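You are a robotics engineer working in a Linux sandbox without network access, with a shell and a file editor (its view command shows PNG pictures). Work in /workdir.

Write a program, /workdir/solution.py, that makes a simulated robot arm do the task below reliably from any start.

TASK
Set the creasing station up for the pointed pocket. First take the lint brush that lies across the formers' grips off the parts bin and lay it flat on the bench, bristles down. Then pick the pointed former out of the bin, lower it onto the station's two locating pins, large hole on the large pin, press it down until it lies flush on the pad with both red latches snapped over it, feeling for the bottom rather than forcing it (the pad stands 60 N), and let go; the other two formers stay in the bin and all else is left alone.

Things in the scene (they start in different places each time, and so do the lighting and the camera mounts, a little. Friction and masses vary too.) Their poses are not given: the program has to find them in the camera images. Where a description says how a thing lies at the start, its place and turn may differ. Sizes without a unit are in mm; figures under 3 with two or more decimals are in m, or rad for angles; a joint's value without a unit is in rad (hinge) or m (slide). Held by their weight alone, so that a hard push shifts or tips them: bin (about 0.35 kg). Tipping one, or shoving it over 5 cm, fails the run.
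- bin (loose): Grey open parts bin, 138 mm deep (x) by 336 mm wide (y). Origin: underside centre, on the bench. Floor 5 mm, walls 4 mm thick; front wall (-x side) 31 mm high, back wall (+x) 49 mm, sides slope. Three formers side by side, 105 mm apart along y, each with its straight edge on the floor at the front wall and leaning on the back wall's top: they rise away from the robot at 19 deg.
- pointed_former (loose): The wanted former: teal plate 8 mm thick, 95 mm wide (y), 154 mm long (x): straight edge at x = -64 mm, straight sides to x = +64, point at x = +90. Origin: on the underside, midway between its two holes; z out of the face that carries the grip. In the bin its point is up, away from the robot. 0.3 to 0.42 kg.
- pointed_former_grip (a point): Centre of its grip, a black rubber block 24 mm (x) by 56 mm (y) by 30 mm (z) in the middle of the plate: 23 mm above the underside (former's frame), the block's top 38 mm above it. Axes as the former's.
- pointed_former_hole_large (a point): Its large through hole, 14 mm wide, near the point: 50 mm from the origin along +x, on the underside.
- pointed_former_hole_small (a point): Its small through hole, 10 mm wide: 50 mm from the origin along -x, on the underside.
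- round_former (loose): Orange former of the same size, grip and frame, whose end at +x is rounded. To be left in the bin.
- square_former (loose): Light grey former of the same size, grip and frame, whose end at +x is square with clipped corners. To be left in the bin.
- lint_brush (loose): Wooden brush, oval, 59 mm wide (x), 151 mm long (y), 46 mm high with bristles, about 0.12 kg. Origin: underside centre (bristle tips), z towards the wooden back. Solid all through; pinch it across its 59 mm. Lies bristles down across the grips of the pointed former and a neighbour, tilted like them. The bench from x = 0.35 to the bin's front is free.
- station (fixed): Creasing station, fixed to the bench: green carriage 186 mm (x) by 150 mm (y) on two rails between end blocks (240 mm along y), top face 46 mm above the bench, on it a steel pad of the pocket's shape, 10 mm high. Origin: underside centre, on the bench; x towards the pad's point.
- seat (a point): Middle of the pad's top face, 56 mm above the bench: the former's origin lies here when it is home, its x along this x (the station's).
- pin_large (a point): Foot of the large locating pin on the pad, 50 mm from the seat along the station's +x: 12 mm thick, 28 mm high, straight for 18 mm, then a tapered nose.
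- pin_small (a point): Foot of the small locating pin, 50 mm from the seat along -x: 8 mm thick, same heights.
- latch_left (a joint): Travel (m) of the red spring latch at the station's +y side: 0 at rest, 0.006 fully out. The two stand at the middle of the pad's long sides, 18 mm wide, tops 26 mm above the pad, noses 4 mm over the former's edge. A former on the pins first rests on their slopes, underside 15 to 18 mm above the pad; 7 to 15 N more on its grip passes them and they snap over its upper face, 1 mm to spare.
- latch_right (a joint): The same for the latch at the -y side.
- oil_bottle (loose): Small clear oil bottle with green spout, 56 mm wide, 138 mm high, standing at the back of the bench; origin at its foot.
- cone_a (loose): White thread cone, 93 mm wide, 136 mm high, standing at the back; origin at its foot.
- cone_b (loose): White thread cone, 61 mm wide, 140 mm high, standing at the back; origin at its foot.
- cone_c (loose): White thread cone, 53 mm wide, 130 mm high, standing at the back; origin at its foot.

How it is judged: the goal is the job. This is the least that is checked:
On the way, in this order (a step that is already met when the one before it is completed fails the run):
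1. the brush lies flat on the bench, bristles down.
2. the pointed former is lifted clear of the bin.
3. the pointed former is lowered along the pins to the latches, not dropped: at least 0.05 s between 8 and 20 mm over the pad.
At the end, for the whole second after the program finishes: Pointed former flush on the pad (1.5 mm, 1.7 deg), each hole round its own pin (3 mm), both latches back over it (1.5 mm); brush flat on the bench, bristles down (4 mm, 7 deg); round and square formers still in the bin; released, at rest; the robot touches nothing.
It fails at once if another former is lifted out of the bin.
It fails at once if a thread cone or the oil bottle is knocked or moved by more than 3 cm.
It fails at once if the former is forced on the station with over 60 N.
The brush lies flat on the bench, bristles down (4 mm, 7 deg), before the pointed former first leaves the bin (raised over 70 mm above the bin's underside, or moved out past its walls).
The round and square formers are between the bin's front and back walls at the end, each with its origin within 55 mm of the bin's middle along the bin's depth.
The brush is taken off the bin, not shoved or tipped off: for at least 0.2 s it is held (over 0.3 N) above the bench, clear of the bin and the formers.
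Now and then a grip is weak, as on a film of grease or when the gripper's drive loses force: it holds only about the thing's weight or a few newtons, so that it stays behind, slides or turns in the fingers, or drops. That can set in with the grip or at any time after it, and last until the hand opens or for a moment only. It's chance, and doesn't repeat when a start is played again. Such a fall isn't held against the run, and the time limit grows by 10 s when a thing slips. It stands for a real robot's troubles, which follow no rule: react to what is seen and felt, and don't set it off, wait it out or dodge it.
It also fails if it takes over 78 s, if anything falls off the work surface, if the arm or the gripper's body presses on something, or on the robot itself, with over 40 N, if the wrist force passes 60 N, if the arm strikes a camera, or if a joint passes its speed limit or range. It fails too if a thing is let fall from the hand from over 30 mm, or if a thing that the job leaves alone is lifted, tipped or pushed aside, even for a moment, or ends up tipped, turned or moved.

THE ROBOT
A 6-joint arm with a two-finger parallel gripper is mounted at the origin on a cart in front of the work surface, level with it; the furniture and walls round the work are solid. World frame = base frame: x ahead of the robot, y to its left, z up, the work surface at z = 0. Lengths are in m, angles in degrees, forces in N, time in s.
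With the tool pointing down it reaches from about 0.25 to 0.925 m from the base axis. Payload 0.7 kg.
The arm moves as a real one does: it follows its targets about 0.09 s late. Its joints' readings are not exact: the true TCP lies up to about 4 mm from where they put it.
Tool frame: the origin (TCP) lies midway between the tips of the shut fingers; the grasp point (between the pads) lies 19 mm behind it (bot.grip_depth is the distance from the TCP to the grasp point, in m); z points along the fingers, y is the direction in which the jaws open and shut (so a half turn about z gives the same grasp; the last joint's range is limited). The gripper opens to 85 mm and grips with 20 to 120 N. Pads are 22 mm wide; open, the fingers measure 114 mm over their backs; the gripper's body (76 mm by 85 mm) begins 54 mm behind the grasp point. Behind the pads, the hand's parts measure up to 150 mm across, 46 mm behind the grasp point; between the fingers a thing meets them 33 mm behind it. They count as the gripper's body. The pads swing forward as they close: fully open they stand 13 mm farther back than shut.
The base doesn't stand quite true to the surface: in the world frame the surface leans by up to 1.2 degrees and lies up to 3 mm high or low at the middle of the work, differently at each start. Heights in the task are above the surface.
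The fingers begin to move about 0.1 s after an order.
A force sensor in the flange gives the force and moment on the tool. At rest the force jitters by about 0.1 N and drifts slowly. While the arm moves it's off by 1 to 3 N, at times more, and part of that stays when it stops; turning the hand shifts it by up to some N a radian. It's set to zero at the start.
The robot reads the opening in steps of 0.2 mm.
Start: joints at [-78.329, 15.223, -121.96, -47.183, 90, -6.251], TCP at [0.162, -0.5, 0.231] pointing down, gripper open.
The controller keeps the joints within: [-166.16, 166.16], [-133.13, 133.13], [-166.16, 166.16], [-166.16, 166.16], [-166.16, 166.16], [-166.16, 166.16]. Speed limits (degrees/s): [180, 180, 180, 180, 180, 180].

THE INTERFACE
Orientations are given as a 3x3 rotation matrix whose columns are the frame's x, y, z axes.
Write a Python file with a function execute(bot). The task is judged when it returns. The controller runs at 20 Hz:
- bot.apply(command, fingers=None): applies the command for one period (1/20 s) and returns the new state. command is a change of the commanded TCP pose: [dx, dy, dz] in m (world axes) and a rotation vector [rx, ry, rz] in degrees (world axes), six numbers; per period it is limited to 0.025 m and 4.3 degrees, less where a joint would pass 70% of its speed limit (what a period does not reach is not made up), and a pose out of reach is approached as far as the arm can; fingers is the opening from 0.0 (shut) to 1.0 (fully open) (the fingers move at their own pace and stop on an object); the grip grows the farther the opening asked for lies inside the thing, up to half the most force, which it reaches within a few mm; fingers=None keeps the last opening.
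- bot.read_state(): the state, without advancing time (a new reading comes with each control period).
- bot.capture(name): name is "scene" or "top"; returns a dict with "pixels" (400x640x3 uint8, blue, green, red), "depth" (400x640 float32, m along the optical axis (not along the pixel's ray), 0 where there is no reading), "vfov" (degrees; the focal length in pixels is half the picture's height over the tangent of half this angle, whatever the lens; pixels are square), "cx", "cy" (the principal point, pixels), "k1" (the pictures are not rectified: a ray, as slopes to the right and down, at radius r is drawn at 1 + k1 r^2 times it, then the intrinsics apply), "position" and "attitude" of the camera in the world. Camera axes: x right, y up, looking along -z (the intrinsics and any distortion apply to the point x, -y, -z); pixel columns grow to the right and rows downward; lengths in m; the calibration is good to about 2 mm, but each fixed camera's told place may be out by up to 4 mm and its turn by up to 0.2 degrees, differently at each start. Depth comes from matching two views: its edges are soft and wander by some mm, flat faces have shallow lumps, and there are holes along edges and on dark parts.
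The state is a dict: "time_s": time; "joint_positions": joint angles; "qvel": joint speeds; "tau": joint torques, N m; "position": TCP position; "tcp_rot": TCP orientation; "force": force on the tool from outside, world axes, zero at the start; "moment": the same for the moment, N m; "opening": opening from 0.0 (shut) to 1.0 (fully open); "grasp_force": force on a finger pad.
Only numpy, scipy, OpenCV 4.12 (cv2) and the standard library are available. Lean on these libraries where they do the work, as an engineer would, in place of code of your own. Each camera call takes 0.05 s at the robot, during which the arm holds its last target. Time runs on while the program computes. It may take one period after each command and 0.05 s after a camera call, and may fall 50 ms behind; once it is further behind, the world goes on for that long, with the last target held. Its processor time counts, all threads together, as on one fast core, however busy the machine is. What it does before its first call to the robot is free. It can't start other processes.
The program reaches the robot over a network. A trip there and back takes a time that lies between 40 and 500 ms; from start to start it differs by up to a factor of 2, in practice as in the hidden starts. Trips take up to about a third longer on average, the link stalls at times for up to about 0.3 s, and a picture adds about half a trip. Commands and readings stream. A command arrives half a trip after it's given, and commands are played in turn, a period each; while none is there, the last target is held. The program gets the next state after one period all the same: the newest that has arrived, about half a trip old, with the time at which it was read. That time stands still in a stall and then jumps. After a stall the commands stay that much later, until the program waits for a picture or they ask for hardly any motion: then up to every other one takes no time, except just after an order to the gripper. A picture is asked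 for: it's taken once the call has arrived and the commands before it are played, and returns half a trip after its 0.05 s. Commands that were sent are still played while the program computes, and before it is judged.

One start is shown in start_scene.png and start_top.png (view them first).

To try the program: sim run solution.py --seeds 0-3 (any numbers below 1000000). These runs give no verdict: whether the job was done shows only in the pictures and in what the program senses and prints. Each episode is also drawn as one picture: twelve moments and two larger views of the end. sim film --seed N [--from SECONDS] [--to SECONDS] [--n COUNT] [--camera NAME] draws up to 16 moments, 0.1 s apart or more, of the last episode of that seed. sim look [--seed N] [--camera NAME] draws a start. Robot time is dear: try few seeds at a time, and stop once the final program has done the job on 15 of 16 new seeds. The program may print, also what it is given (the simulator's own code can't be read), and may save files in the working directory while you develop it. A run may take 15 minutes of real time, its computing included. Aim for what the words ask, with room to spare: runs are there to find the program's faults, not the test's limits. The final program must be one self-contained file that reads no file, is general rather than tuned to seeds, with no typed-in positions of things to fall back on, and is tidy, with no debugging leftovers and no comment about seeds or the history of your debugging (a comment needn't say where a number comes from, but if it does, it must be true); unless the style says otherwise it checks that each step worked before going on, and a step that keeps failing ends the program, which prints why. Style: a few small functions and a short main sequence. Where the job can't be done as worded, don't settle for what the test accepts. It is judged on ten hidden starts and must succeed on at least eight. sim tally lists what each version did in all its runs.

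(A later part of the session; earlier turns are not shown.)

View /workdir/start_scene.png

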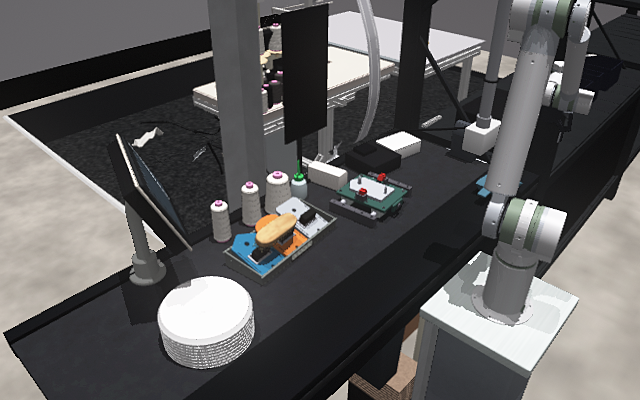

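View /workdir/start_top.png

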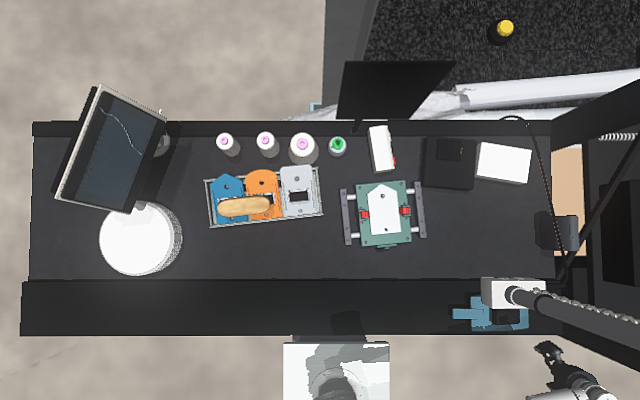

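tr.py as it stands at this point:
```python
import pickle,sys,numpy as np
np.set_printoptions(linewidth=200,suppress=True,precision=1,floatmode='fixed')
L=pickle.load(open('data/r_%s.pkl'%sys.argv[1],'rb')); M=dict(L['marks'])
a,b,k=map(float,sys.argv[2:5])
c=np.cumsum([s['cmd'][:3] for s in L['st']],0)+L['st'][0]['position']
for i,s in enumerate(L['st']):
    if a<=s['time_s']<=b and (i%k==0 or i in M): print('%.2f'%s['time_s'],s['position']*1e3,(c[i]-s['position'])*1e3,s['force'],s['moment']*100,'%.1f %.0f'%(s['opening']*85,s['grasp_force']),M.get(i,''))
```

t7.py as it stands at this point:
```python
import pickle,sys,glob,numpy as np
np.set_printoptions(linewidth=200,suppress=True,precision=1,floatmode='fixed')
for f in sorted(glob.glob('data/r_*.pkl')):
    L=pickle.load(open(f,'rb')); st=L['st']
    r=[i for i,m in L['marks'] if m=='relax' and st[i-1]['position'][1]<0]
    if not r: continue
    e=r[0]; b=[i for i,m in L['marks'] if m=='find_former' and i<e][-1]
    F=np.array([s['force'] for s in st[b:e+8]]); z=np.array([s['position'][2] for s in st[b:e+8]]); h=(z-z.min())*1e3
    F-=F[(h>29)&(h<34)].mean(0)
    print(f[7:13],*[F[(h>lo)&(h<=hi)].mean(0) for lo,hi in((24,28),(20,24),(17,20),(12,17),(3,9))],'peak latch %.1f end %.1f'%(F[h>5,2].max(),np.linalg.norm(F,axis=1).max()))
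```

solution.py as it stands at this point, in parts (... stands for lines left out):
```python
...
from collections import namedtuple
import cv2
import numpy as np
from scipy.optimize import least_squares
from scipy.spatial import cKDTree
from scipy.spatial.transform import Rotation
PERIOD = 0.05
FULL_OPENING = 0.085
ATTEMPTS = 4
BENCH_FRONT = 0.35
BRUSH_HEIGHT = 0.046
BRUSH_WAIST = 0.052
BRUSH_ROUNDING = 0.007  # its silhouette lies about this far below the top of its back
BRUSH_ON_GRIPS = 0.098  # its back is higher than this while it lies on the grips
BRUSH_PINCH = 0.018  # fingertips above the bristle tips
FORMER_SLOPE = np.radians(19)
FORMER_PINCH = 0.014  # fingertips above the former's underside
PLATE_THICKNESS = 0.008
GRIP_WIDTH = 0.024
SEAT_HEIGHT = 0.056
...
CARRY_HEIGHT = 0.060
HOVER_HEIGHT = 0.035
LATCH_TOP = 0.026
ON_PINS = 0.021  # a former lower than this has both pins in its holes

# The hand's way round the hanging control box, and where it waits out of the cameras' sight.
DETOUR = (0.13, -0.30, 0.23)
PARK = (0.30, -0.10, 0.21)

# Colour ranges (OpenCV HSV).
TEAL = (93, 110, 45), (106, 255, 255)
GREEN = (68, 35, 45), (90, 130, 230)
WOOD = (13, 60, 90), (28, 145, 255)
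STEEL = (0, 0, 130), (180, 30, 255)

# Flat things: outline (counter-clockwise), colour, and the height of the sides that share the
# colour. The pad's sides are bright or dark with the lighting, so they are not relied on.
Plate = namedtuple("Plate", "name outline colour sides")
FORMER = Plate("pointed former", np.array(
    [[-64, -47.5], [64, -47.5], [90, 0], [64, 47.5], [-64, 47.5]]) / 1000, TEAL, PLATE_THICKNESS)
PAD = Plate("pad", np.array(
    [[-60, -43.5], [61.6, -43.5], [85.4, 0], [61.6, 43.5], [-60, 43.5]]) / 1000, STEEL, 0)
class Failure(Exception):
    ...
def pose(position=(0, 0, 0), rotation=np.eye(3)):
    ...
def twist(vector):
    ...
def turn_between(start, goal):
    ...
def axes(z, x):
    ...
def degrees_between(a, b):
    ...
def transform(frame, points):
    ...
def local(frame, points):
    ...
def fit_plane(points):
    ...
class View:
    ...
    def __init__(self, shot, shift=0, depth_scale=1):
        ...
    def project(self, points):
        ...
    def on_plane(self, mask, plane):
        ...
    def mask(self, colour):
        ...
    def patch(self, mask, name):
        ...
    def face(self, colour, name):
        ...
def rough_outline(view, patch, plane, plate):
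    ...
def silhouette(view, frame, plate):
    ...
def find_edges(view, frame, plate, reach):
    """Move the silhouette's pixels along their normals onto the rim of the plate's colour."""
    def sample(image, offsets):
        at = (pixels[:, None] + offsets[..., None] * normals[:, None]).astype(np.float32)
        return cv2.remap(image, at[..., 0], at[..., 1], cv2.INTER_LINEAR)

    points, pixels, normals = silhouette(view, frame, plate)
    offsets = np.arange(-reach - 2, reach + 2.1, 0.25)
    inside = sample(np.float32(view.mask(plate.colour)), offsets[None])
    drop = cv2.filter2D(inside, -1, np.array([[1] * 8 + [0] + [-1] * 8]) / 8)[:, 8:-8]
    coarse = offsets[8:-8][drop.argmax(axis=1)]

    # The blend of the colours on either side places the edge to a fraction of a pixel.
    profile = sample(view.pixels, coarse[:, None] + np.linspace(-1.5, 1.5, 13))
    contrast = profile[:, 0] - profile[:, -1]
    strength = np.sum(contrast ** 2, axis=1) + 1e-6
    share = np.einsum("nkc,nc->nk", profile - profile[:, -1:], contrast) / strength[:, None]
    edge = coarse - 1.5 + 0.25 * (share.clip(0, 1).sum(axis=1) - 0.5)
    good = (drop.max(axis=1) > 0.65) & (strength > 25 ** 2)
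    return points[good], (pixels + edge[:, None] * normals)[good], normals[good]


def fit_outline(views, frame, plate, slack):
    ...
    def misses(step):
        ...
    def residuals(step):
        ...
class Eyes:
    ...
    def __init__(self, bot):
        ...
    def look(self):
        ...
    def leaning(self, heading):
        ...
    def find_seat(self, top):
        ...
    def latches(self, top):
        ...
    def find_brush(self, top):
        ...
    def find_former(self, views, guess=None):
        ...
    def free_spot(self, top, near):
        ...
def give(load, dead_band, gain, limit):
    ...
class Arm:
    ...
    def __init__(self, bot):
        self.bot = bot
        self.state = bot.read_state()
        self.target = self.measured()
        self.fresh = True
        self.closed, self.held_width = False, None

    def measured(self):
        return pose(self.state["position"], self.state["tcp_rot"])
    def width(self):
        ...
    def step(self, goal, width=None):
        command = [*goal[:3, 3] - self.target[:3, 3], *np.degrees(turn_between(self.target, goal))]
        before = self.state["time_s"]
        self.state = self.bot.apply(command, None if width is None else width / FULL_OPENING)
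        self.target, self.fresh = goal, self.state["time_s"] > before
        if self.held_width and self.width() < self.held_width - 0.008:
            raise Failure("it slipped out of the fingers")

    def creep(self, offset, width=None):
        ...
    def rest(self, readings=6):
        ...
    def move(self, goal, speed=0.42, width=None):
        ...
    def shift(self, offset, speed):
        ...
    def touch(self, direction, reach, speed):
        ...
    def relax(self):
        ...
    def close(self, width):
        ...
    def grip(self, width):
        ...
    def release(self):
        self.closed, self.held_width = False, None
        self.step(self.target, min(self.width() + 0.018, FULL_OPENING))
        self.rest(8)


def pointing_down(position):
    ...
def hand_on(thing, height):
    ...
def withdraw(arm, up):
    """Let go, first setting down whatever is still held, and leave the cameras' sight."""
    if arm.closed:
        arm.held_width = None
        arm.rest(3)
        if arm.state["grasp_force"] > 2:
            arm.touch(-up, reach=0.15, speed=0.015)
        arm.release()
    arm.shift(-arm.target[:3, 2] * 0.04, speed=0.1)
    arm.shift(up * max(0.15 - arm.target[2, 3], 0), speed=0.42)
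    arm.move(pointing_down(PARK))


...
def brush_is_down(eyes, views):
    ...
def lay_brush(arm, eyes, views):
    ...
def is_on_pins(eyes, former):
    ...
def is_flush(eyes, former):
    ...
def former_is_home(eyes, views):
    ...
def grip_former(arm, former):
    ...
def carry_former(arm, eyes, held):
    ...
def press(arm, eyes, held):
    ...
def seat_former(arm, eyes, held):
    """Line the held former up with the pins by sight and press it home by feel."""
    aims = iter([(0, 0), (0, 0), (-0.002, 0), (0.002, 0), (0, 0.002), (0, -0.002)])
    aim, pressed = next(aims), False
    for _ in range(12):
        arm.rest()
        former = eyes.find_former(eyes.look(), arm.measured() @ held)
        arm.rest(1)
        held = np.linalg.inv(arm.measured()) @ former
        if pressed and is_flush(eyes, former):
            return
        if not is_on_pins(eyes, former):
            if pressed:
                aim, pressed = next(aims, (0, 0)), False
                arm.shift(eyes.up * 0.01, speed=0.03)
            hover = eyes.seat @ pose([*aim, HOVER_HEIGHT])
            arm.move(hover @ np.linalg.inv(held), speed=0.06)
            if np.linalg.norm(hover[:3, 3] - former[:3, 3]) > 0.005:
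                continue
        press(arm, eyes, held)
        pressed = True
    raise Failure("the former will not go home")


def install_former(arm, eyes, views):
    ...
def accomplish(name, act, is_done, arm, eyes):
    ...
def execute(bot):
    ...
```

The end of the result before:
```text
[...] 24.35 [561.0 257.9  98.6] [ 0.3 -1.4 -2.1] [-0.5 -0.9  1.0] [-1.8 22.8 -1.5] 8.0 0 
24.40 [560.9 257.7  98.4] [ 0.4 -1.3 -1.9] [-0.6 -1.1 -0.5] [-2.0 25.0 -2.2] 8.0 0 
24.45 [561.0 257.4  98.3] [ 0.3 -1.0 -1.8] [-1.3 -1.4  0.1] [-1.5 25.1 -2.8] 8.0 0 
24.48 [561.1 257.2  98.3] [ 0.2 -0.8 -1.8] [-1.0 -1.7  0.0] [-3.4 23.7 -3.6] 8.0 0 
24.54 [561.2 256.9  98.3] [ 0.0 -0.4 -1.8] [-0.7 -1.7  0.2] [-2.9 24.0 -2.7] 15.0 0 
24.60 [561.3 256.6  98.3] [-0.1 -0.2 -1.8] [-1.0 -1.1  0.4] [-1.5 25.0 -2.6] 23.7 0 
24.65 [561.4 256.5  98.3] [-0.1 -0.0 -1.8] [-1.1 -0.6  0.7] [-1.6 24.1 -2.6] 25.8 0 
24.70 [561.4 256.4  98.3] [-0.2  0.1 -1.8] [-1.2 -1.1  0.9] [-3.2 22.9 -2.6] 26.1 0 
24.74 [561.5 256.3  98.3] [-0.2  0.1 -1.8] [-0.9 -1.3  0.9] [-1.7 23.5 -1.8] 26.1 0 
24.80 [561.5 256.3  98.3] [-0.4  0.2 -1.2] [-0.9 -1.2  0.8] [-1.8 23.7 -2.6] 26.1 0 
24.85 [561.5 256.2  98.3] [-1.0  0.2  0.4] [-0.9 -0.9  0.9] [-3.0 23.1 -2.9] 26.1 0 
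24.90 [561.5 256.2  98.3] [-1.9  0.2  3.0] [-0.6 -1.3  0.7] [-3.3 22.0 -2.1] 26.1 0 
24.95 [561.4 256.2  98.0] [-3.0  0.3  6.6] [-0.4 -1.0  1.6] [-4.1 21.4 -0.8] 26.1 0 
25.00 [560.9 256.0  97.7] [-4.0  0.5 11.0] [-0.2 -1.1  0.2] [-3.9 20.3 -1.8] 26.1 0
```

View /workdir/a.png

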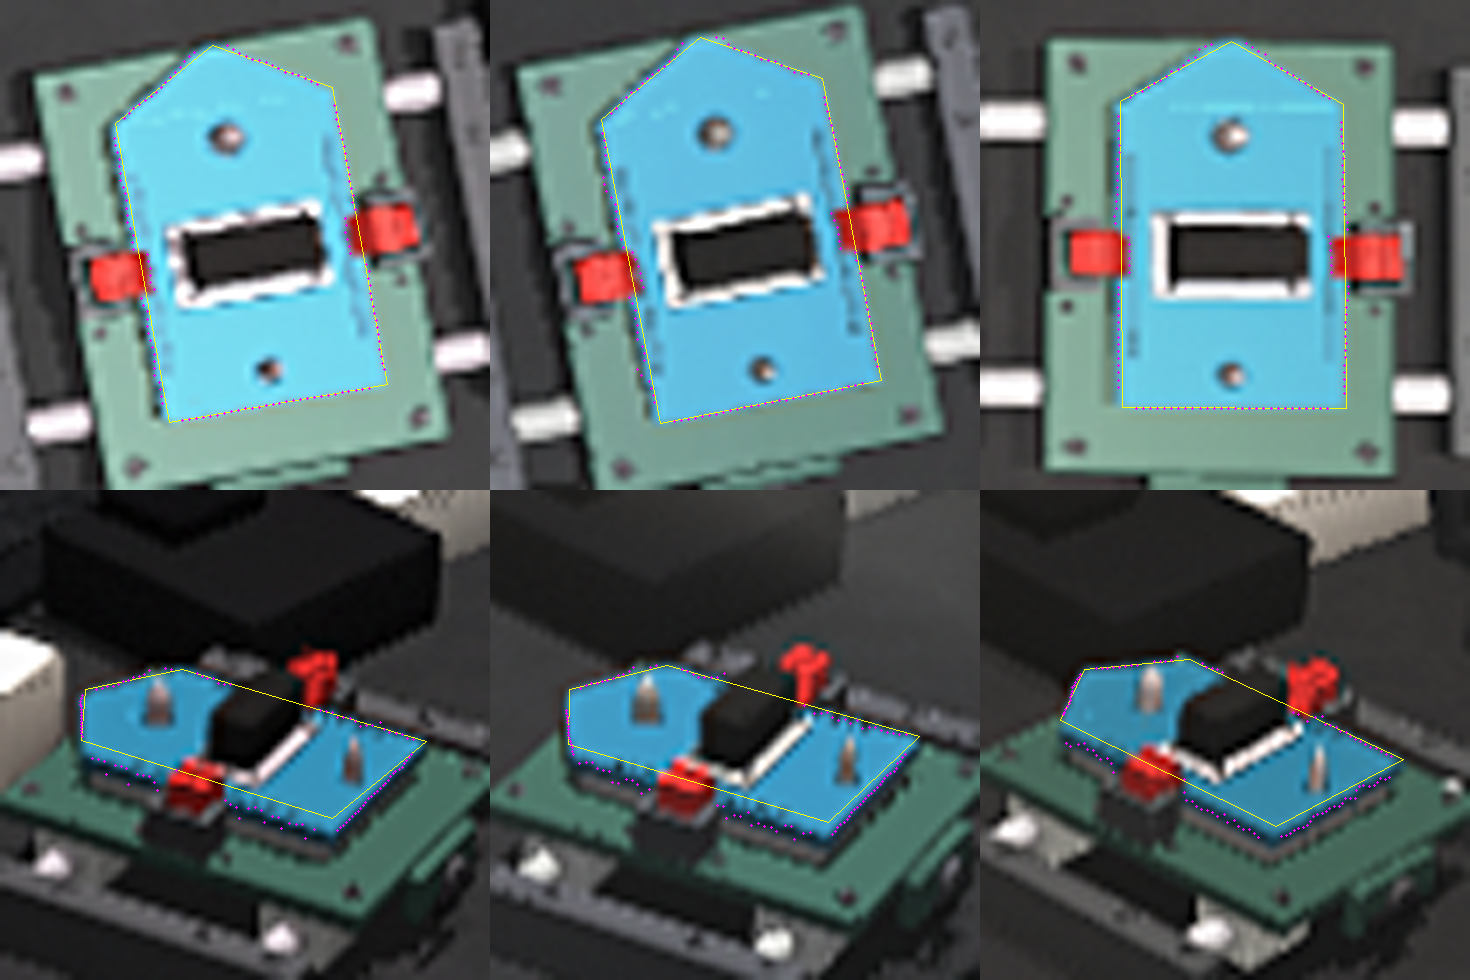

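```bash
cd /workdir; cat > t8.py <<'E'
import pickle,glob,numpy as np
np.set_printoptions(linewidth=200,suppress=True,precision=2)
base=open('solution.py').read()
E_="    edge = coarse - 1.5 + 0.25 * (share.clip(0, 1).sum(axis=1) - 0.5)\n"
V={'base':base,
 'w1':base.replace("np.linspace(-1.5, 1.5, 13)","np.linspace(-1, 1, 9)").replace("coarse - 1.5 +","coarse - 1 +").replace("25 ** 2","15 ** 2"),
 'coarse side':base.replace(E_,E_+"    if plate.sides and view.eye[1]>.5: edge=np.where(points[:,2]<0,coarse,edge)\n"),
 'V25':base.replace("(93, 110, 45)","(93, 110, 25)"),
}
V['V25 w1']=V['w1'].replace("(93, 110, 45)","(93, 110, 25)")
V['V25 coarse']=V['coarse side'].replace("(93, 110, 45)","(93, 110, 25)")
V['V25 S90 coarse']=V['coarse side'].replace("(93, 110, 45)","(93, 90, 25)")
Ls=[pickle.load(open(f,'rb')) for f in sorted(glob.glob('data/r_*.pkl'))]
for n,src in V.items():
    G={}; exec(src,G); out=[[],[]]
    for L in Ls:
        S=L['shots']
        class R:
            i=0
            def capture(s,n): s.i+=1; return S[s.i-1][2]
        r=R(); e=G['Eyes'](r); Si=np.linalg.inv(e.seat)
        for j,k in enumerate((len(S)-2,len(S)-4)):
            r.i=k; p=Si@e.find_former(e.look(),e.seat if j else None)
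            out[j].append(np.r_[p[:3,3]*1e3,G['Rotation'].from_matrix(p[:3,:3]).as_euler('ZYX',degrees=True)])
    for o in out: print('%-15s'%n,np.mean(o,0),np.std(o,0),np.abs(o).max(0))
E
python3 t8.py
```

```text
base            [ 0.83 -0.46  1.04 -0.41  0.45  1.4 ] [0.56 0.33 1.01 0.34 0.46 1.28] [1.67 0.86 2.76 1.03 1.29 4.2 ]
base            [ 1.83 -0.72  0.11 -0.33  0.15  0.29] [0.58 0.41 0.57 0.37 0.29 0.35] [2.82 1.39 1.29 0.76 0.74 0.9 ]
w1              [ 0.84 -0.44  0.47 -0.35 -0.21  0.23] [0.49 0.41 0.81 0.31 0.35 0.89] [1.4  0.77 2.86 0.88 0.81 2.95]
w1              [ 1.79 -0.89 -0.1  -0.02 -0.41 -0.09] [0.34 0.38 0.31 0.38 0.2  0.26] [2.29 1.41 0.57 0.85 0.78 0.49]
coarse side     [ 0.72 -0.67  0.13 -0.18 -0.28  1.08] [0.52 0.28 0.34 0.37 0.29 0.52] [1.46 0.97 0.99 0.73 0.81 2.49]
coarse side     [ 1.54 -0.77  0.06  0.05 -0.35  0.82] [0.39 0.38 0.34 0.44 0.24 0.38] [2.1  1.35 0.83 0.88 0.75 1.42]
V25             [ 0.83 -0.46  1.   -0.42  0.47  1.31] [0.56 0.32 0.93 0.34 0.47 1.11] [1.67 0.86 2.18 1.03 1.29 3.36]
V25             [ 1.83 -0.71  0.13 -0.32  0.13  0.29] [0.58 0.41 0.61 0.37 0.28 0.34] [2.82 1.39 1.49 0.79 0.64 0.86]
V25 w1          [ 0.88 -0.47  0.3  -0.37 -0.21 -0.09] [0.46 0.34 0.32 0.31 0.41 0.25] [1.4  0.77 0.79 0.88 0.82 0.65]
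V25 w1          [ 1.78 -0.89 -0.09 -0.03 -0.43 -0.1 ] [0.34 0.38 0.31 0.39 0.22 0.26] [2.29 1.41 0.57 0.87 0.85 0.54]
V25 coarse      [ 0.72 -0.69  0.05 -0.17 -0.3   0.92] [0.51 0.26 0.21 0.37 0.29 0.29] [1.46 0.97 0.36 0.73 0.81 1.28]
V25 coarse      [ 1.51 -0.78  0.04  0.06 -0.38  0.8 ] [0.4  0.37 0.34 0.48 0.28 0.35] [2.1  1.35 0.83 0.88 0.97 1.17]
V25 S90 coarse  [ 0.69 -0.69 -0.12 -0.15 -0.47  0.77] [0.53 0.27 0.29 0.39 0.32 0.37] [1.44 1.   0.5  0.68 1.05 1.4 ]
V25 S90 coarse  [ 1.52 -0.88 -0.28  0.09 -0.56  0.46] [0.35 0.36 0.39 0.41 0.35 0.45] [2.19 1.32 0.97 0.72 1.31 0.89]
```

```bash
cd /workdir; python3 - <<'E'
s=open('solution.py').read()
s=s.replace("np.linspace(-1.5, 1.5, 13)","np.linspace(-1, 1, 9)").replace("coarse - 1.5 +","coarse - 1 +").replace("25 ** 2","15 ** 2").replace("(93, 110, 45)","(93, 110, 25)")
open('solution.py','w').write(s)
E
cat > inj.py <<'E'

_ap=_B.apply; _I=dict(n=0,done=False)
def _apply(s,c,fingers=None):
    st=LOG['st'][-1] if LOG['st'] else None
    if st and not _I['done'] and st['grasp_force']>40 and COND(st['position'],st['opening']*85,st):
        _I.update(n=4,done=True,w=st['opening']); print('  INJECT',st['time_s'],st['position'])
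    if _I['n']>0:
        _I['n']-=1; fingers=_I['w']+(.07 if _I['n']>0 else -.18)
    return _ap(s,c,fingers)
_B.apply=_apply
E
mk(){ (cat solution.py logw.py inj.py; echo "COND=lambda p,w,s: $2") > $1; }
mk d1.py "w>40 and p[2]>.1 and p[0]<.50"; sim run d1.py --seeds 5
mk d2.py "w<30 and p[1]<.2"; sim run d2.py --seeds 5
mk d3.py "w<30 and p[1]<0 and p[2]<.098"; sim run d3.py --seeds 6
```

```text
seed 5: ran (37.29 s, 1.0 s of it while the program computed)
  peaks (forces smoothed over 0.04 s; joint_speed as a share of its limit): {'wrist_N': 13.92, 'joint_speed': 0.42}
  printed:
      0.0 latches [57.86 54.55]
      2.8 find_brush [ -7.78 289.02  62.43  -2.86 -19.    -0.  ]
      2.8 find_brush [ -7.78 289.02  62.43  -2.86 -19.    -0.  ]
      2.8 free_spot [420.   289.95   5.87]
      7.8 grip 49.1 mm 61 N
      INJECT 8.8333 [0.49 0.29 0.11]
    Laying the brush down: it slipped out of the fingers
      12.6 find_brush [-175.95  286.64   -1.18   -8.8     4.97   -0.51]
    Laying the brush down: done
      13.1 find_former [  8.15 341.12  25.17  -4.08 -19.     0.  ]
      13.1 find_former [  8.15 341.12  25.17  -4.08 -19.     0.  ]
      18.1 relax (array([557.21, 340.58,  36.66]), array([-4.48, -2.07,  6.98]))
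      20.2 grip 22.8 mm 59 N
      23.9 find_former [ 4.07  0.15 63.9   0.79 -1.08 -1.06]
      25.3 find_former [-0.25  0.16 35.65 -0.04  0.04  0.68]
      32.0 relax (array([ 539.69, -150.25,   63.75]), array([-2.79, -0.15, 13.63]))
      32.3 find_former [ 1.94 -0.29  0.06 -0.72 -0.   -0.14]
      35.5 find_former [ 0.83  0.17  0.89 -1.    0.06  0.04]
      35.5 latches [57.74 54.62]
    Installing the former: done
    log 493602
seed 5 drawn, picture: /workdir/pics/film_19_5.png
1 run
seed 5: ran (51.63 s, 1.07 s of it while the program computed)
  peaks (forces smoothed over 0.04 s; joint_speed as a share of its limit): {'wrist_N': 20.1, 'joint_speed': 0.42}
  printed:
      0.0 latches [57.86 54.55]
      2.8 find_brush [ -7.78 289.02  62.43  -2.86 -19.    -0.  ]
      2.8 find_brush [ -7.78 289.02  62.43  -2.86 -19.    -0.  ]
      2.8 free_spot [420.   289.95   5.87]
      7.8 grip 49.1 mm 61 N
      12.1 relax (array([419.97, 289.29,  24.57]), array([-0.55, -1.82, 10.91]))
      15.5 find_brush [-126.66  291.2    -0.12   -0.77    4.78   -0.67]
    Laying the brush down: done
      16.0 find_former [  8.01 340.98  25.47  -4.   -19.     0.  ]
      16.0 find_former [  8.01 340.98  25.47  -4.   -19.     0.  ]
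      21.1 relax (array([557.2 , 340.44,  36.7 ]), array([-4.4, -2.1,  7.8]))
      23.1 grip 22.8 mm 59 N
      INJECT 25.5583 [0.52 0.19 0.13]
    Installing the former: it slipped out of the fingers
      28.7 find_former [-26.86  18.1   20.95   8.93  -0.56  28.35]
      28.7 find_former [-26.86  18.1   20.95   8.93  -0.56  28.35]
      32.9 relax (array([523.67,  16.16,  25.03]), array([-2.02, -5.31,  9.88]))
      35.1 grip 22.8 mm 59 N
      37.9 find_former [ 4.23  0.59 64.08  0.13 -0.27  0.36]
      39.5 find_former [-0.42  0.3  36.17 -0.12 -0.46  0.53]
      46.4 relax (array([ 540.72, -149.79,   63.34]), array([-7.63,  0.51, 15.59]))
      46.7 find_former [ 3.05 -0.29 -0.06 -0.83  0.12  0.12]
      49.9 find_former [ 1.54  0.36  1.7  -1.02  0.39  1.84]
      49.9 latches [57.82 54.64]
    Installing the former: done
    log 493602
seed 5 drawn, picture: /workdir/pics/film_20_5.png
1 run
seed 6: ran (35.54 s, 0.88 s of it while the program computed)
  peaks (forces smoothed over 0.04 s; joint_speed as a share of its limit): {'wrist_N': 20.89, 'joint_speed': 0.49}
  printed:
      0.0 latches [58.01 55.05]
      2.6 find_brush [-21.03 245.04  63.81  -1.04 -19.    -0.  ]
      2.6 find_brush [-21.03 245.04  63.81  -1.04 -19.    -0.  ]
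      2.6 free_spot [411.01 249.99   4.37]
      7.6 grip 50.0 mm 61 N
      12.1 relax (array([411.5 , 249.82,  23.19]), array([-1.44, -2.88, 12.21]))
      15.4 find_brush [-128.91  251.56    0.11    0.21   -3.38   -1.06]
    Laying the brush down: done
      16.1 find_former [ -9.01 293.46  26.64  -2.04 -19.     0.  ]
      16.1 find_former [ -9.01 293.46  26.64  -2.04 -19.     0.  ]
      20.8 relax (array([539.5 , 293.48,  36.85]), array([-2.4 , -1.24,  8.27]))
      22.8 grip 22.5 mm 59 N
      26.4 find_former [ 5.6  -1.16 60.91  0.35 -1.09 -1.09]
      27.8 find_former [-0.89 -0.29 36.09 -0.08  0.08  0.66]
      INJECT 30.0667 [ 0.55 -0.17  0.1 ]
    Installing the former: it slipped out of the fingers
      31.3 relax (array([ 548.86, -174.82,   95.6 ]), array([-3.05,  0.93, 18.14]))
      33.8 find_former [-0.18 -0.43  0.4  -0.07  0.49 -0.35]
      33.8 latches [57.99 55.13]
    Installing the former: done
    log 521769
seed 6 drawn, picture: /workdir/pics/film_21_6.png
1 run
```

```bash
cd /workdir; python3 tr.py 521769 29.8 32.5 1 | cut -c1-120
```

View /workdir/pics/film_20_5.png

View /workdir/pics/film_21_6.png

```text
29.82 [ 546.3 -173.7   99.6] [-0.1  0.3 -1.4] [ 0.0 -0.6 -3.2] [-0.7  1.2  1.0] 22.5 59 
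29.87 [ 546.3 -173.7   99.3] [-0.1  0.3 -1.5] [-0.1 -0.3 -2.8] [0.2 1.3 0.1] 22.5 59 
29.92 [ 546.3 -173.7   99.0] [-0.1  0.3 -1.5] [-0.5  0.3 -2.7] [-0.8  4.6  1.4] 22.5 59 
29.97 [ 546.3 -173.7   98.6] [-0.1  0.3 -1.5] [-0.2  0.6 -2.9] [-0.1  3.2  0.5] 22.5 59 
30.01 [ 546.3 -173.7   98.3] [-0.1  0.3 -1.5] [ 0.2  0.4 -2.8] [ 0.3  2.4 -1.6] 22.5 59 
30.07 [ 546.2 -173.7   97.9] [-0.1  0.3 -1.5] [-0.2  0.3 -3.5] [-1.2  2.0  0.6] 22.5 59 
30.12 [ 546.2 -173.7   97.6] [-0.1  0.3 -1.5] [-0.0  0.5 -3.2] [0.2 1.7 0.0] 22.5 59 
30.18 [ 546.2 -173.7   97.2] [-0.1  0.3 -1.4] [-0.1  0.1 -3.3] [-0.8  1.7 -0.3] 22.5 59 
30.22 [ 546.2 -173.7   96.9] [-0.1  0.3 -1.5] [-0.2 -0.1 -3.2] [-1.8 -0.3  0.2] 22.5 59 
30.27 [ 546.6 -173.8   96.8] [-0.4  0.4 -1.8] [ 0.3 -0.6  1.1] [-0.7 -1.1  1.6] 27.7 0 
30.32 [ 546.8 -174.0   96.8] [-0.7  0.5 -2.2] [ 0.2 -1.0  0.2] [-2.4 -2.7  1.6] 28.4 0 
30.37 [ 546.8 -174.0   96.6] [-0.7  0.5 -2.3] [ 0.1 -1.3  0.3] [-3.4 -0.7  3.4] 28.4 0 
30.43 [ 546.9 -174.0   96.2] [-0.7  0.6 -2.2] [-0.5 -0.4  0.5] [-0.8 -0.7 -0.3] 22.5 0 
30.47 [ 546.9 -174.0   95.9] [-0.7  0.6 -2.3] [0.0 0.2 1.1] [ 2.2 -0.6 -2.5] 16.4 0 
30.52 [ 547.3 -174.1   95.9] [-1.2  0.7 -2.6] [ 1.8 -0.2  2.5] [  3.7 -33.0   0.2] 9.2 1 
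30.57 [ 547.6 -174.2   95.8] [-1.4  0.8 -2.5] [2.2 0.4 4.7] [ 15.2 -44.8   0.6] 7.3 2 
30.62 [ 547.7 -174.3   95.7] [-1.6  0.9 -2.4] [-1.3  1.8  9.2] [37.3 16.8  1.8] 7.3 5 
30.67 [ 547.7 -174.3   95.7] [-1.6  0.9 -2.4] [-1.5  1.5  9.4] [32.9 23.8  1.5] 7.3 5 
30.73 [ 547.7 -174.3   95.7] [-1.6  0.9 -2.4] [-1.5  1.7  9.2] [32.7 23.1  1.3] 7.3 5 
30.77 [ 547.7 -174.3   95.7] [-1.6  0.9 -2.4] [-1.3  1.2  9.4] [32.4 24.1  1.1] 7.3 5 
30.82 [ 547.7 -174.3   95.7] [-1.6  0.9 -2.4] [-1.4  1.1  9.3] [33.2 23.0  0.6] 7.3 5 
30.84 [ 547.7 -174.3   95.7] [-1.6  0.9 -2.4] [-1.1  1.6  9.2] [31.8 23.0  0.3] 7.3 5 
30.84 [ 547.7 -174.3   95.7] [-1.6  0.9 -2.4] [-1.1  1.6  9.2] [31.8 23.0  0.3] 7.3 5 
30.98 [ 547.7 -174.3   95.7] [-1.6  0.9 -2.4] [-1.3  1.5  9.4] [33.2 24.1  1.3] 7.3 5 
31.02 [ 547.7 -174.3   95.7] [-1.6  0.9 -2.4] [-1.3  1.4  9.4] [31.5 23.2  1.8] 7.3 5 
31.07 [ 547.7 -174.3   95.7] [-1.6  0.9 -3.2] [-1.4  1.6  9.3] [34.0 22.4  1.9] 7.3 5 
31.12 [ 547.7 -174.3   95.7] [-1.6  0.9 -3.9] [-1.5  1.5  9.6] [32.5 23.2  0.4] 7.3 5 
31.17 [ 547.8 -174.4   95.7] [-1.7  1.0 -4.7] [-1.4  1.1 10.2] [26.7 33.7  0.8] 7.3 5 
31.23 [ 548.3 -174.6   95.6] [-2.2  1.2 -5.4] [-3.1  0.6 14.7] [22.0 53.9  3.9] 7.3 7 
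31.27 [ 548.9 -174.8   95.6] [-0.5  0.2  0.0] [-3.1  0.9 18.1] [27.1 65.4  2.9] 7.3 9 
31.32 [ 549.3 -175.0   95.6] [-1.0  0.4  0.1] [-4.1  1.5 21.8] [30.7 73.5  2.0] 7.3 11 relax
31.37 [ 549.3 -175.0   95.6] [-1.0  0.4  0.1] [-2.2  0.7 22.2] [14.8 35.1  2.5] 7.3 11 
31.42 [ 549.2 -175.0   95.6] [-0.9  0.4  0.0] [ 1.9 -1.3 12.8] [-23.2 -43.6   4.3] 7.3 6 
31.48 [ 548.9 -175.2   95.5] [-0.6  0.6  0.1] [-6.0 -0.7 21.9] [ -5.4 105.3   1.1] 11.7 11 
31.52 [ 548.7 -175.1   95.4] [-0.3  0.6  0.2] [-3.8 -2.1 15.8] [-21.8  58.5   3.1] 17.9 8 
31.57 [ 548.2 -174.9   94.9] [0.1 0.3 0.7] [-1.2 -0.3  6.1] [ 0.6 10.2  0.2] 24.4 4 
31.62 [ 548.1 -174.8   94.8] [0.2 0.2 0.8] [ 2.4 -0.1  6.4] [  4.8 -41.1   1.0] 25.1 3 
31.67 [ 548.1 -174.8   94.8] [0.3 0.2 0.8] [ 2.7 -0.0  6.2] [  2.8 -45.0   1.5] 25.4 3 
31.73 [ 548.1 -174.8   94.8] [0.3 0.2 0.8] [2.5 0.1 6.5] [  2.8 -44.1   0.2] 25.4 3 
31.77 [ 548.1 -174.8   94.8] [0.3 0.2 1.4] [2.5 0.3 6.3] [  2.7 -43.4   0.0] 25.4 3 
31.82 [ 548.1 -174.8   94.8] [0.3 0.2 3.1] [ 2.5 -0.1  6.6] [  3.0 -43.8   1.2] 25.4 3 
31.88 [ 548.0 -174.8   94.8] [0.4 0.1 5.8] [ 2.9 -0.3  7.1] [ -2.4 -52.2   1.8] 25.4 4 
31.93 [ 547.7 -174.6   94.8] [ 0.9 -0.0  9.5] [4.0 0.4 5.6] [  1.8 -83.4   1.8] 25.4 3 
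31.98 [ 546.6 -174.2   95.0] [ 2.1 -0.5 13.5] [ 1.1 -0.4  0.4] [ -6.2 -19.3  -2.3] 25.4 0 
32.02 [ 545.1 -173.5   95.7] [ 3.7 -1.1 17.5] [-0.8  1.3 -0.1] [ 2.8  0.7 -2.1] 25.4 0 
32.07 [ 544.7 -173.4   98.8] [ 4.3 -1.4 19.3] [0.0 0.7 0.1] [-1.3  1.0  2.0] 25.4 0 
32.12 [ 545.5 -173.7  103.9] [ 3.6 -1.0 18.8] [ 0.5  0.5 -0.3] [-0.7 -2.3  0.5] 25.4 0 
32.17 [ 546.8 -174.2  110.9] [ 2.5 -0.5 16.1] [-0.2  0.9 -1.0] [-1.5 -4.6  0.3] 25.4 0 
32.22 [ 547.5 -174.6  116.0] [ 1.9 -0.2 14.6] [-1.0 -0.5 -0.4] [-1.0 -1.5  0.9] 25.4 0 
32.27 [ 548.3 -174.8  122.6] [ 1.1  0.0 10.8] [-1.1 -1.3 -0.3] [-2.2 -3.6  0.2] 25.4 0 
32.33 [ 548.8 -175.0  127.5] [0.7 0.2 7.6] [-0.0 -1.3  1.7] [ 0.8 -1.0 -0.6] 25.4 0 
32.38 [ 549.2 -175.1  131.5] [0.3 0.3 4.2] [-0.5 -0.4  1.3] [-1.8 -2.8  0.4] 25.4 0 
32.42 [ 549.4 -175.2  134.0] [0.1 0.4 3.0] [ 0.8 -0.3  0.6] [-1.5 -3.9 -0.4] 25.4 0 
32.47 [ 549.6 -175.2  135.9] [-0.0  0.4  4.7] [-0.0  0.4  0.5] [-0.8 -3.0  0.4] 25.4 0
```

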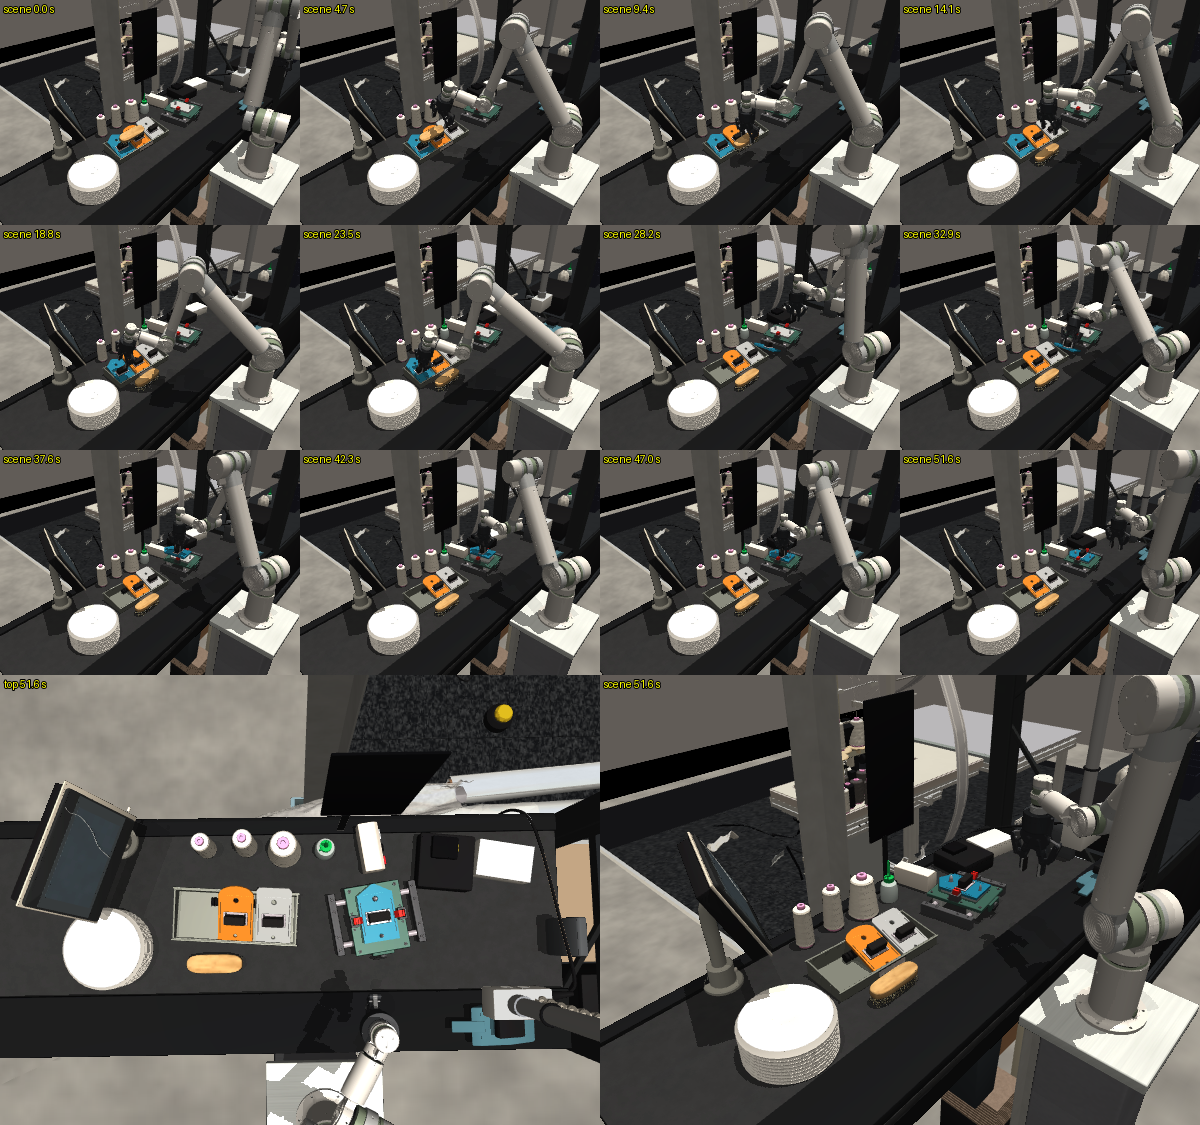

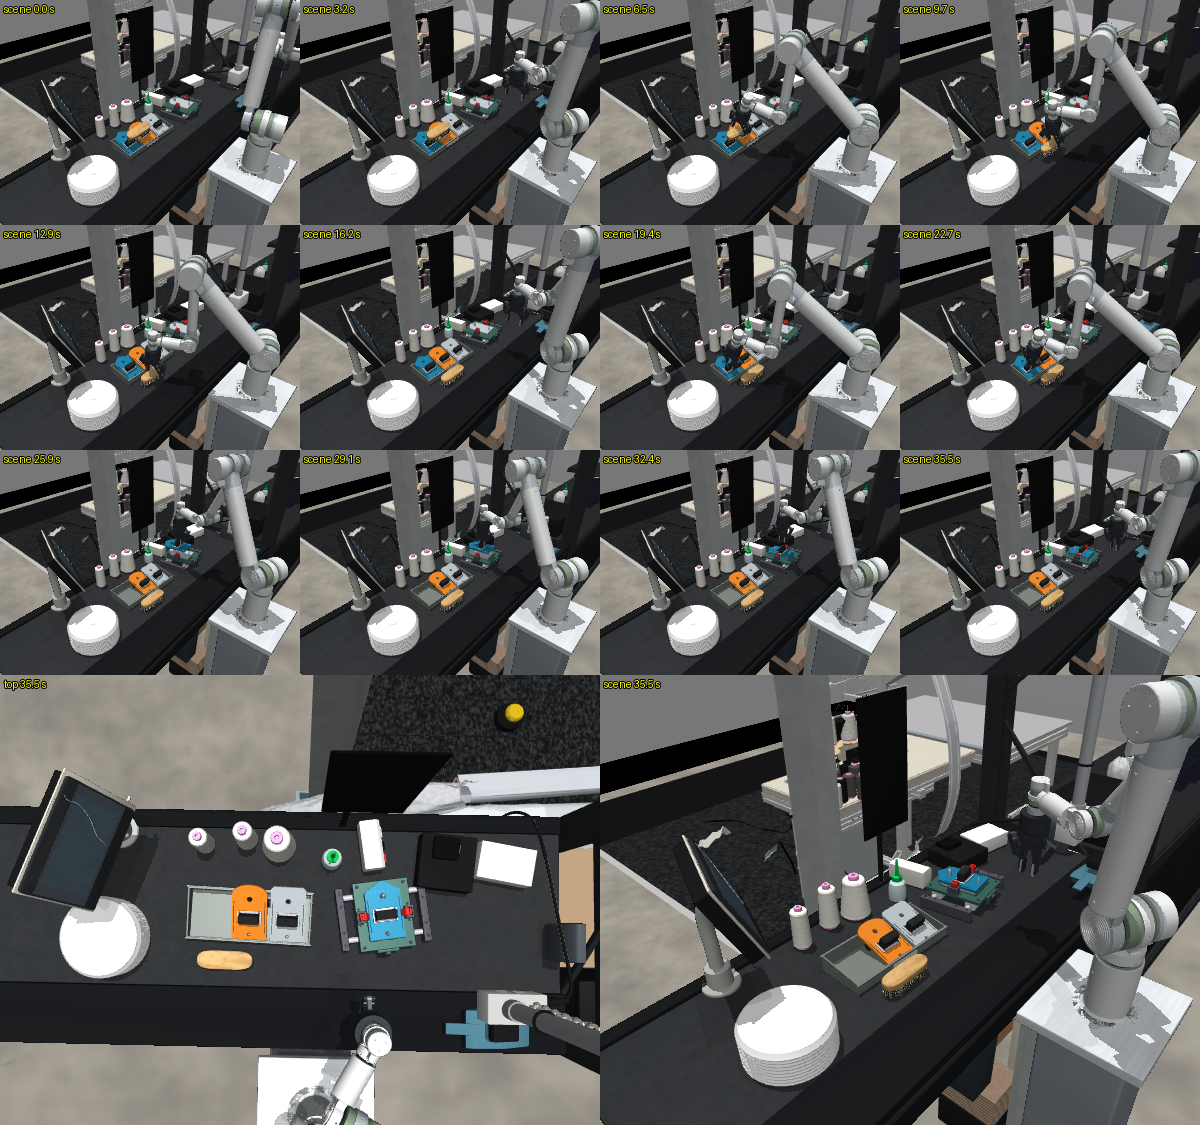

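```bash
cd /workdir; python3 - <<'E'
s=open('solution.py').read()
def rep(a,b):
    global s
    assert a in s,a
    s=s.replace(a,b)
rep('''        arm.held_width = None
        arm.rest(3)
        if arm.state["grasp_force"] > 2:
            arm.touch(-up, reach=0.15, speed=0.015)
''','''        arm.held_width = None
        arm.rest(4)
        if arm.width() > arm.ordered_width + 0.003:
            arm.touch(-up, reach=0.15, speed=0.015)
''')
rep('''        self.closed, self.held_width = False, None

    def measured''','''        self.closed, self.held_width = False, None
        self.ordered_width = FULL_OPENING

    def measured''')
rep('''        self.state = self.bot.apply(command, None if width is None else width / FULL_OPENING)
''','''        self.state = self.bot.apply(command, None if width is None else width / FULL_OPENING)
        self.ordered_width = width or self.ordered_width
''')
open('solution.py','w').write(s)
E
mk(){ (cat solution.py logw.py inj.py; echo "COND=lambda p,w,s: $2") > $1; }
mk d1.py "False"; sed -i 's/aims = iter(\[(0, 0), /aims = iter([(0.005, 0.005), /' d1.py; sim run d1.py --seeds 6
mk d3.py "w<30 and p[1]<0 and s['force'][2]>2 and p[2]<.09"; sed -i 's/_I.update(n=4/_I.update(n=12/; s/(.07 if _I\[.n.\]>0 else -.18)/(.07 if _I["n"]>0 else .07)/; s/    return _ap(s,c,fingers)/    r=_ap(s,c,fingers)\n    if _I["n"]==1: r=dict(r,opening=.05)\n    return r/' d3.py; sim run d3.py --seeds 6
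```

```text
seed 6: ran (44.14 s, 1.11 s of it while the program computed)
  peaks (forces smoothed over 0.04 s; joint_speed as a share of its limit): {'wrist_N': 18.01, 'joint_speed': 0.48}
  printed:
      0.0 latches [58.01 55.05]
      2.5 find_brush [-21.03 244.94  63.2   -1.05 -19.     0.  ]
      2.5 find_brush [-21.03 244.94  63.2   -1.05 -19.     0.  ]
      2.5 free_spot [411.01 239.99   4.34]
      7.5 grip 50.0 mm 61 N
      11.9 relax (array([411.58, 239.68,  23.15]), array([-0.94, -2.53, 12.16]))
      15.3 find_brush [-129.09  241.48   -0.21   -0.09   -2.67   -0.06]
    Laying the brush down: done
      15.9 find_former [-10.14 293.67  26.01  -2.2  -19.     0.  ]
      15.9 find_former [-10.14 293.67  26.01  -2.2  -19.     0.  ]
      20.5 relax (array([538.  , 293.45,  36.74]), array([-2.49, -2.11,  7.3 ]))
      22.6 grip 22.8 mm 59 N
      26.2 find_former [ 5.14 -2.14 60.89  0.12 -0.89 -1.37]
      27.6 find_former [ 4.88  4.82 35.8   0.14 -0.17  1.12]
      30.2 relax (array([ 551.33, -168.16,   97.86]), array([-2.11,  0.5 ,  8.68]))
      30.5 find_former [ 6.23  4.17 26.74  0.24 -0.67  0.19]
      32.0 find_former [ 0.88  0.03 36.03  0.14  0.15 -0.26]
      39.0 relax (array([ 546.32, -173.83,   70.72]), array([-5.97,  3.49, 13.24]))
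      39.3 find_former [ 1.28 -1.11 -0.47  0.   -0.65  0.02]
      42.4 find_former [ 0.71 -0.82 -0.2  -0.55 -0.21 -0.06]
      42.4 latches [57.98 55.11]
    Installing the former: done
    log 521769
seed 6 drawn, picture: /workdir/pics/film_22_6.png
1 run
seed 6: ran (51.49 s, 1.02 s of it while the program computed)
  peaks (forces smoothed over 0.04 s; joint_speed as a share of its limit): {'wrist_N': 21.04, 'joint_speed': 0.48}
  printed:
      0.0 latches [58.01 55.05]
      2.6 find_brush [-21.03 245.04  63.81  -1.04 -19.    -0.  ]
      2.6 find_brush [-21.03 245.04  63.81  -1.04 -19.    -0.  ]
      2.6 free_spot [411.01 249.99   4.37]
      7.6 grip 50.0 mm 61 N
      12.0 relax (array([411.38, 249.69,  23.39]), array([-0.98, -1.86,  9.51]))
      15.3 find_brush [-128.99  252.78   -1.21   -0.39   -3.22    0.57]
    Laying the brush down: done
      16.0 find_former [ -9.1  293.55  26.88  -2.17 -19.    -0.  ]
      16.0 find_former [ -9.1  293.55  26.88  -2.17 -19.    -0.  ]
      20.7 relax (array([539.65, 293.69,  36.93]), array([-2.8 , -1.72,  9.49]))
      22.8 grip 22.5 mm 59 N
      26.4 find_former [ 5.66 -1.34 60.82  0.4  -1.12 -1.2 ]
      27.8 find_former [-0.92 -0.3  36.03  0.17 -0.08  0.78]
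      INJECT 31.8917 [ 0.55 -0.17  0.09]
    Installing the former: it slipped out of the fingers
      33.3 relax (array([ 546.42, -173.78,   79.07]), array([-1.65,  0.4 ,  5.9 ]))
      36.0 find_former [ 0.92 -0.34 12.87  0.19  3.68  0.28]
      36.0 find_former [ 0.92 -0.34 12.87  0.19  3.68  0.28]
      40.0 relax (array([ 551.99, -174.44,   75.64]), array([-2.23,  0.13,  5.58]))
      42.1 grip 22.8 mm 58 N
      42.4 find_former [ 1.35  0.34 12.64  0.19  5.72  5.33]
      46.3 relax (array([ 548.08, -175.93,   73.52]), array([-5.22, -0.47, 20.36]))
      46.6 find_former [ 1.64 -0.43  3.3   0.36  1.75  2.96]
      49.6 find_former [ 1.6  -0.99  0.07  0.13 -0.08 -0.39]
      49.6 latches [57.99 55.02]
    Installing the former: done
    log 521769
seed 6 drawn, picture: /workdir/pics/film_23_6.png
1 run
```

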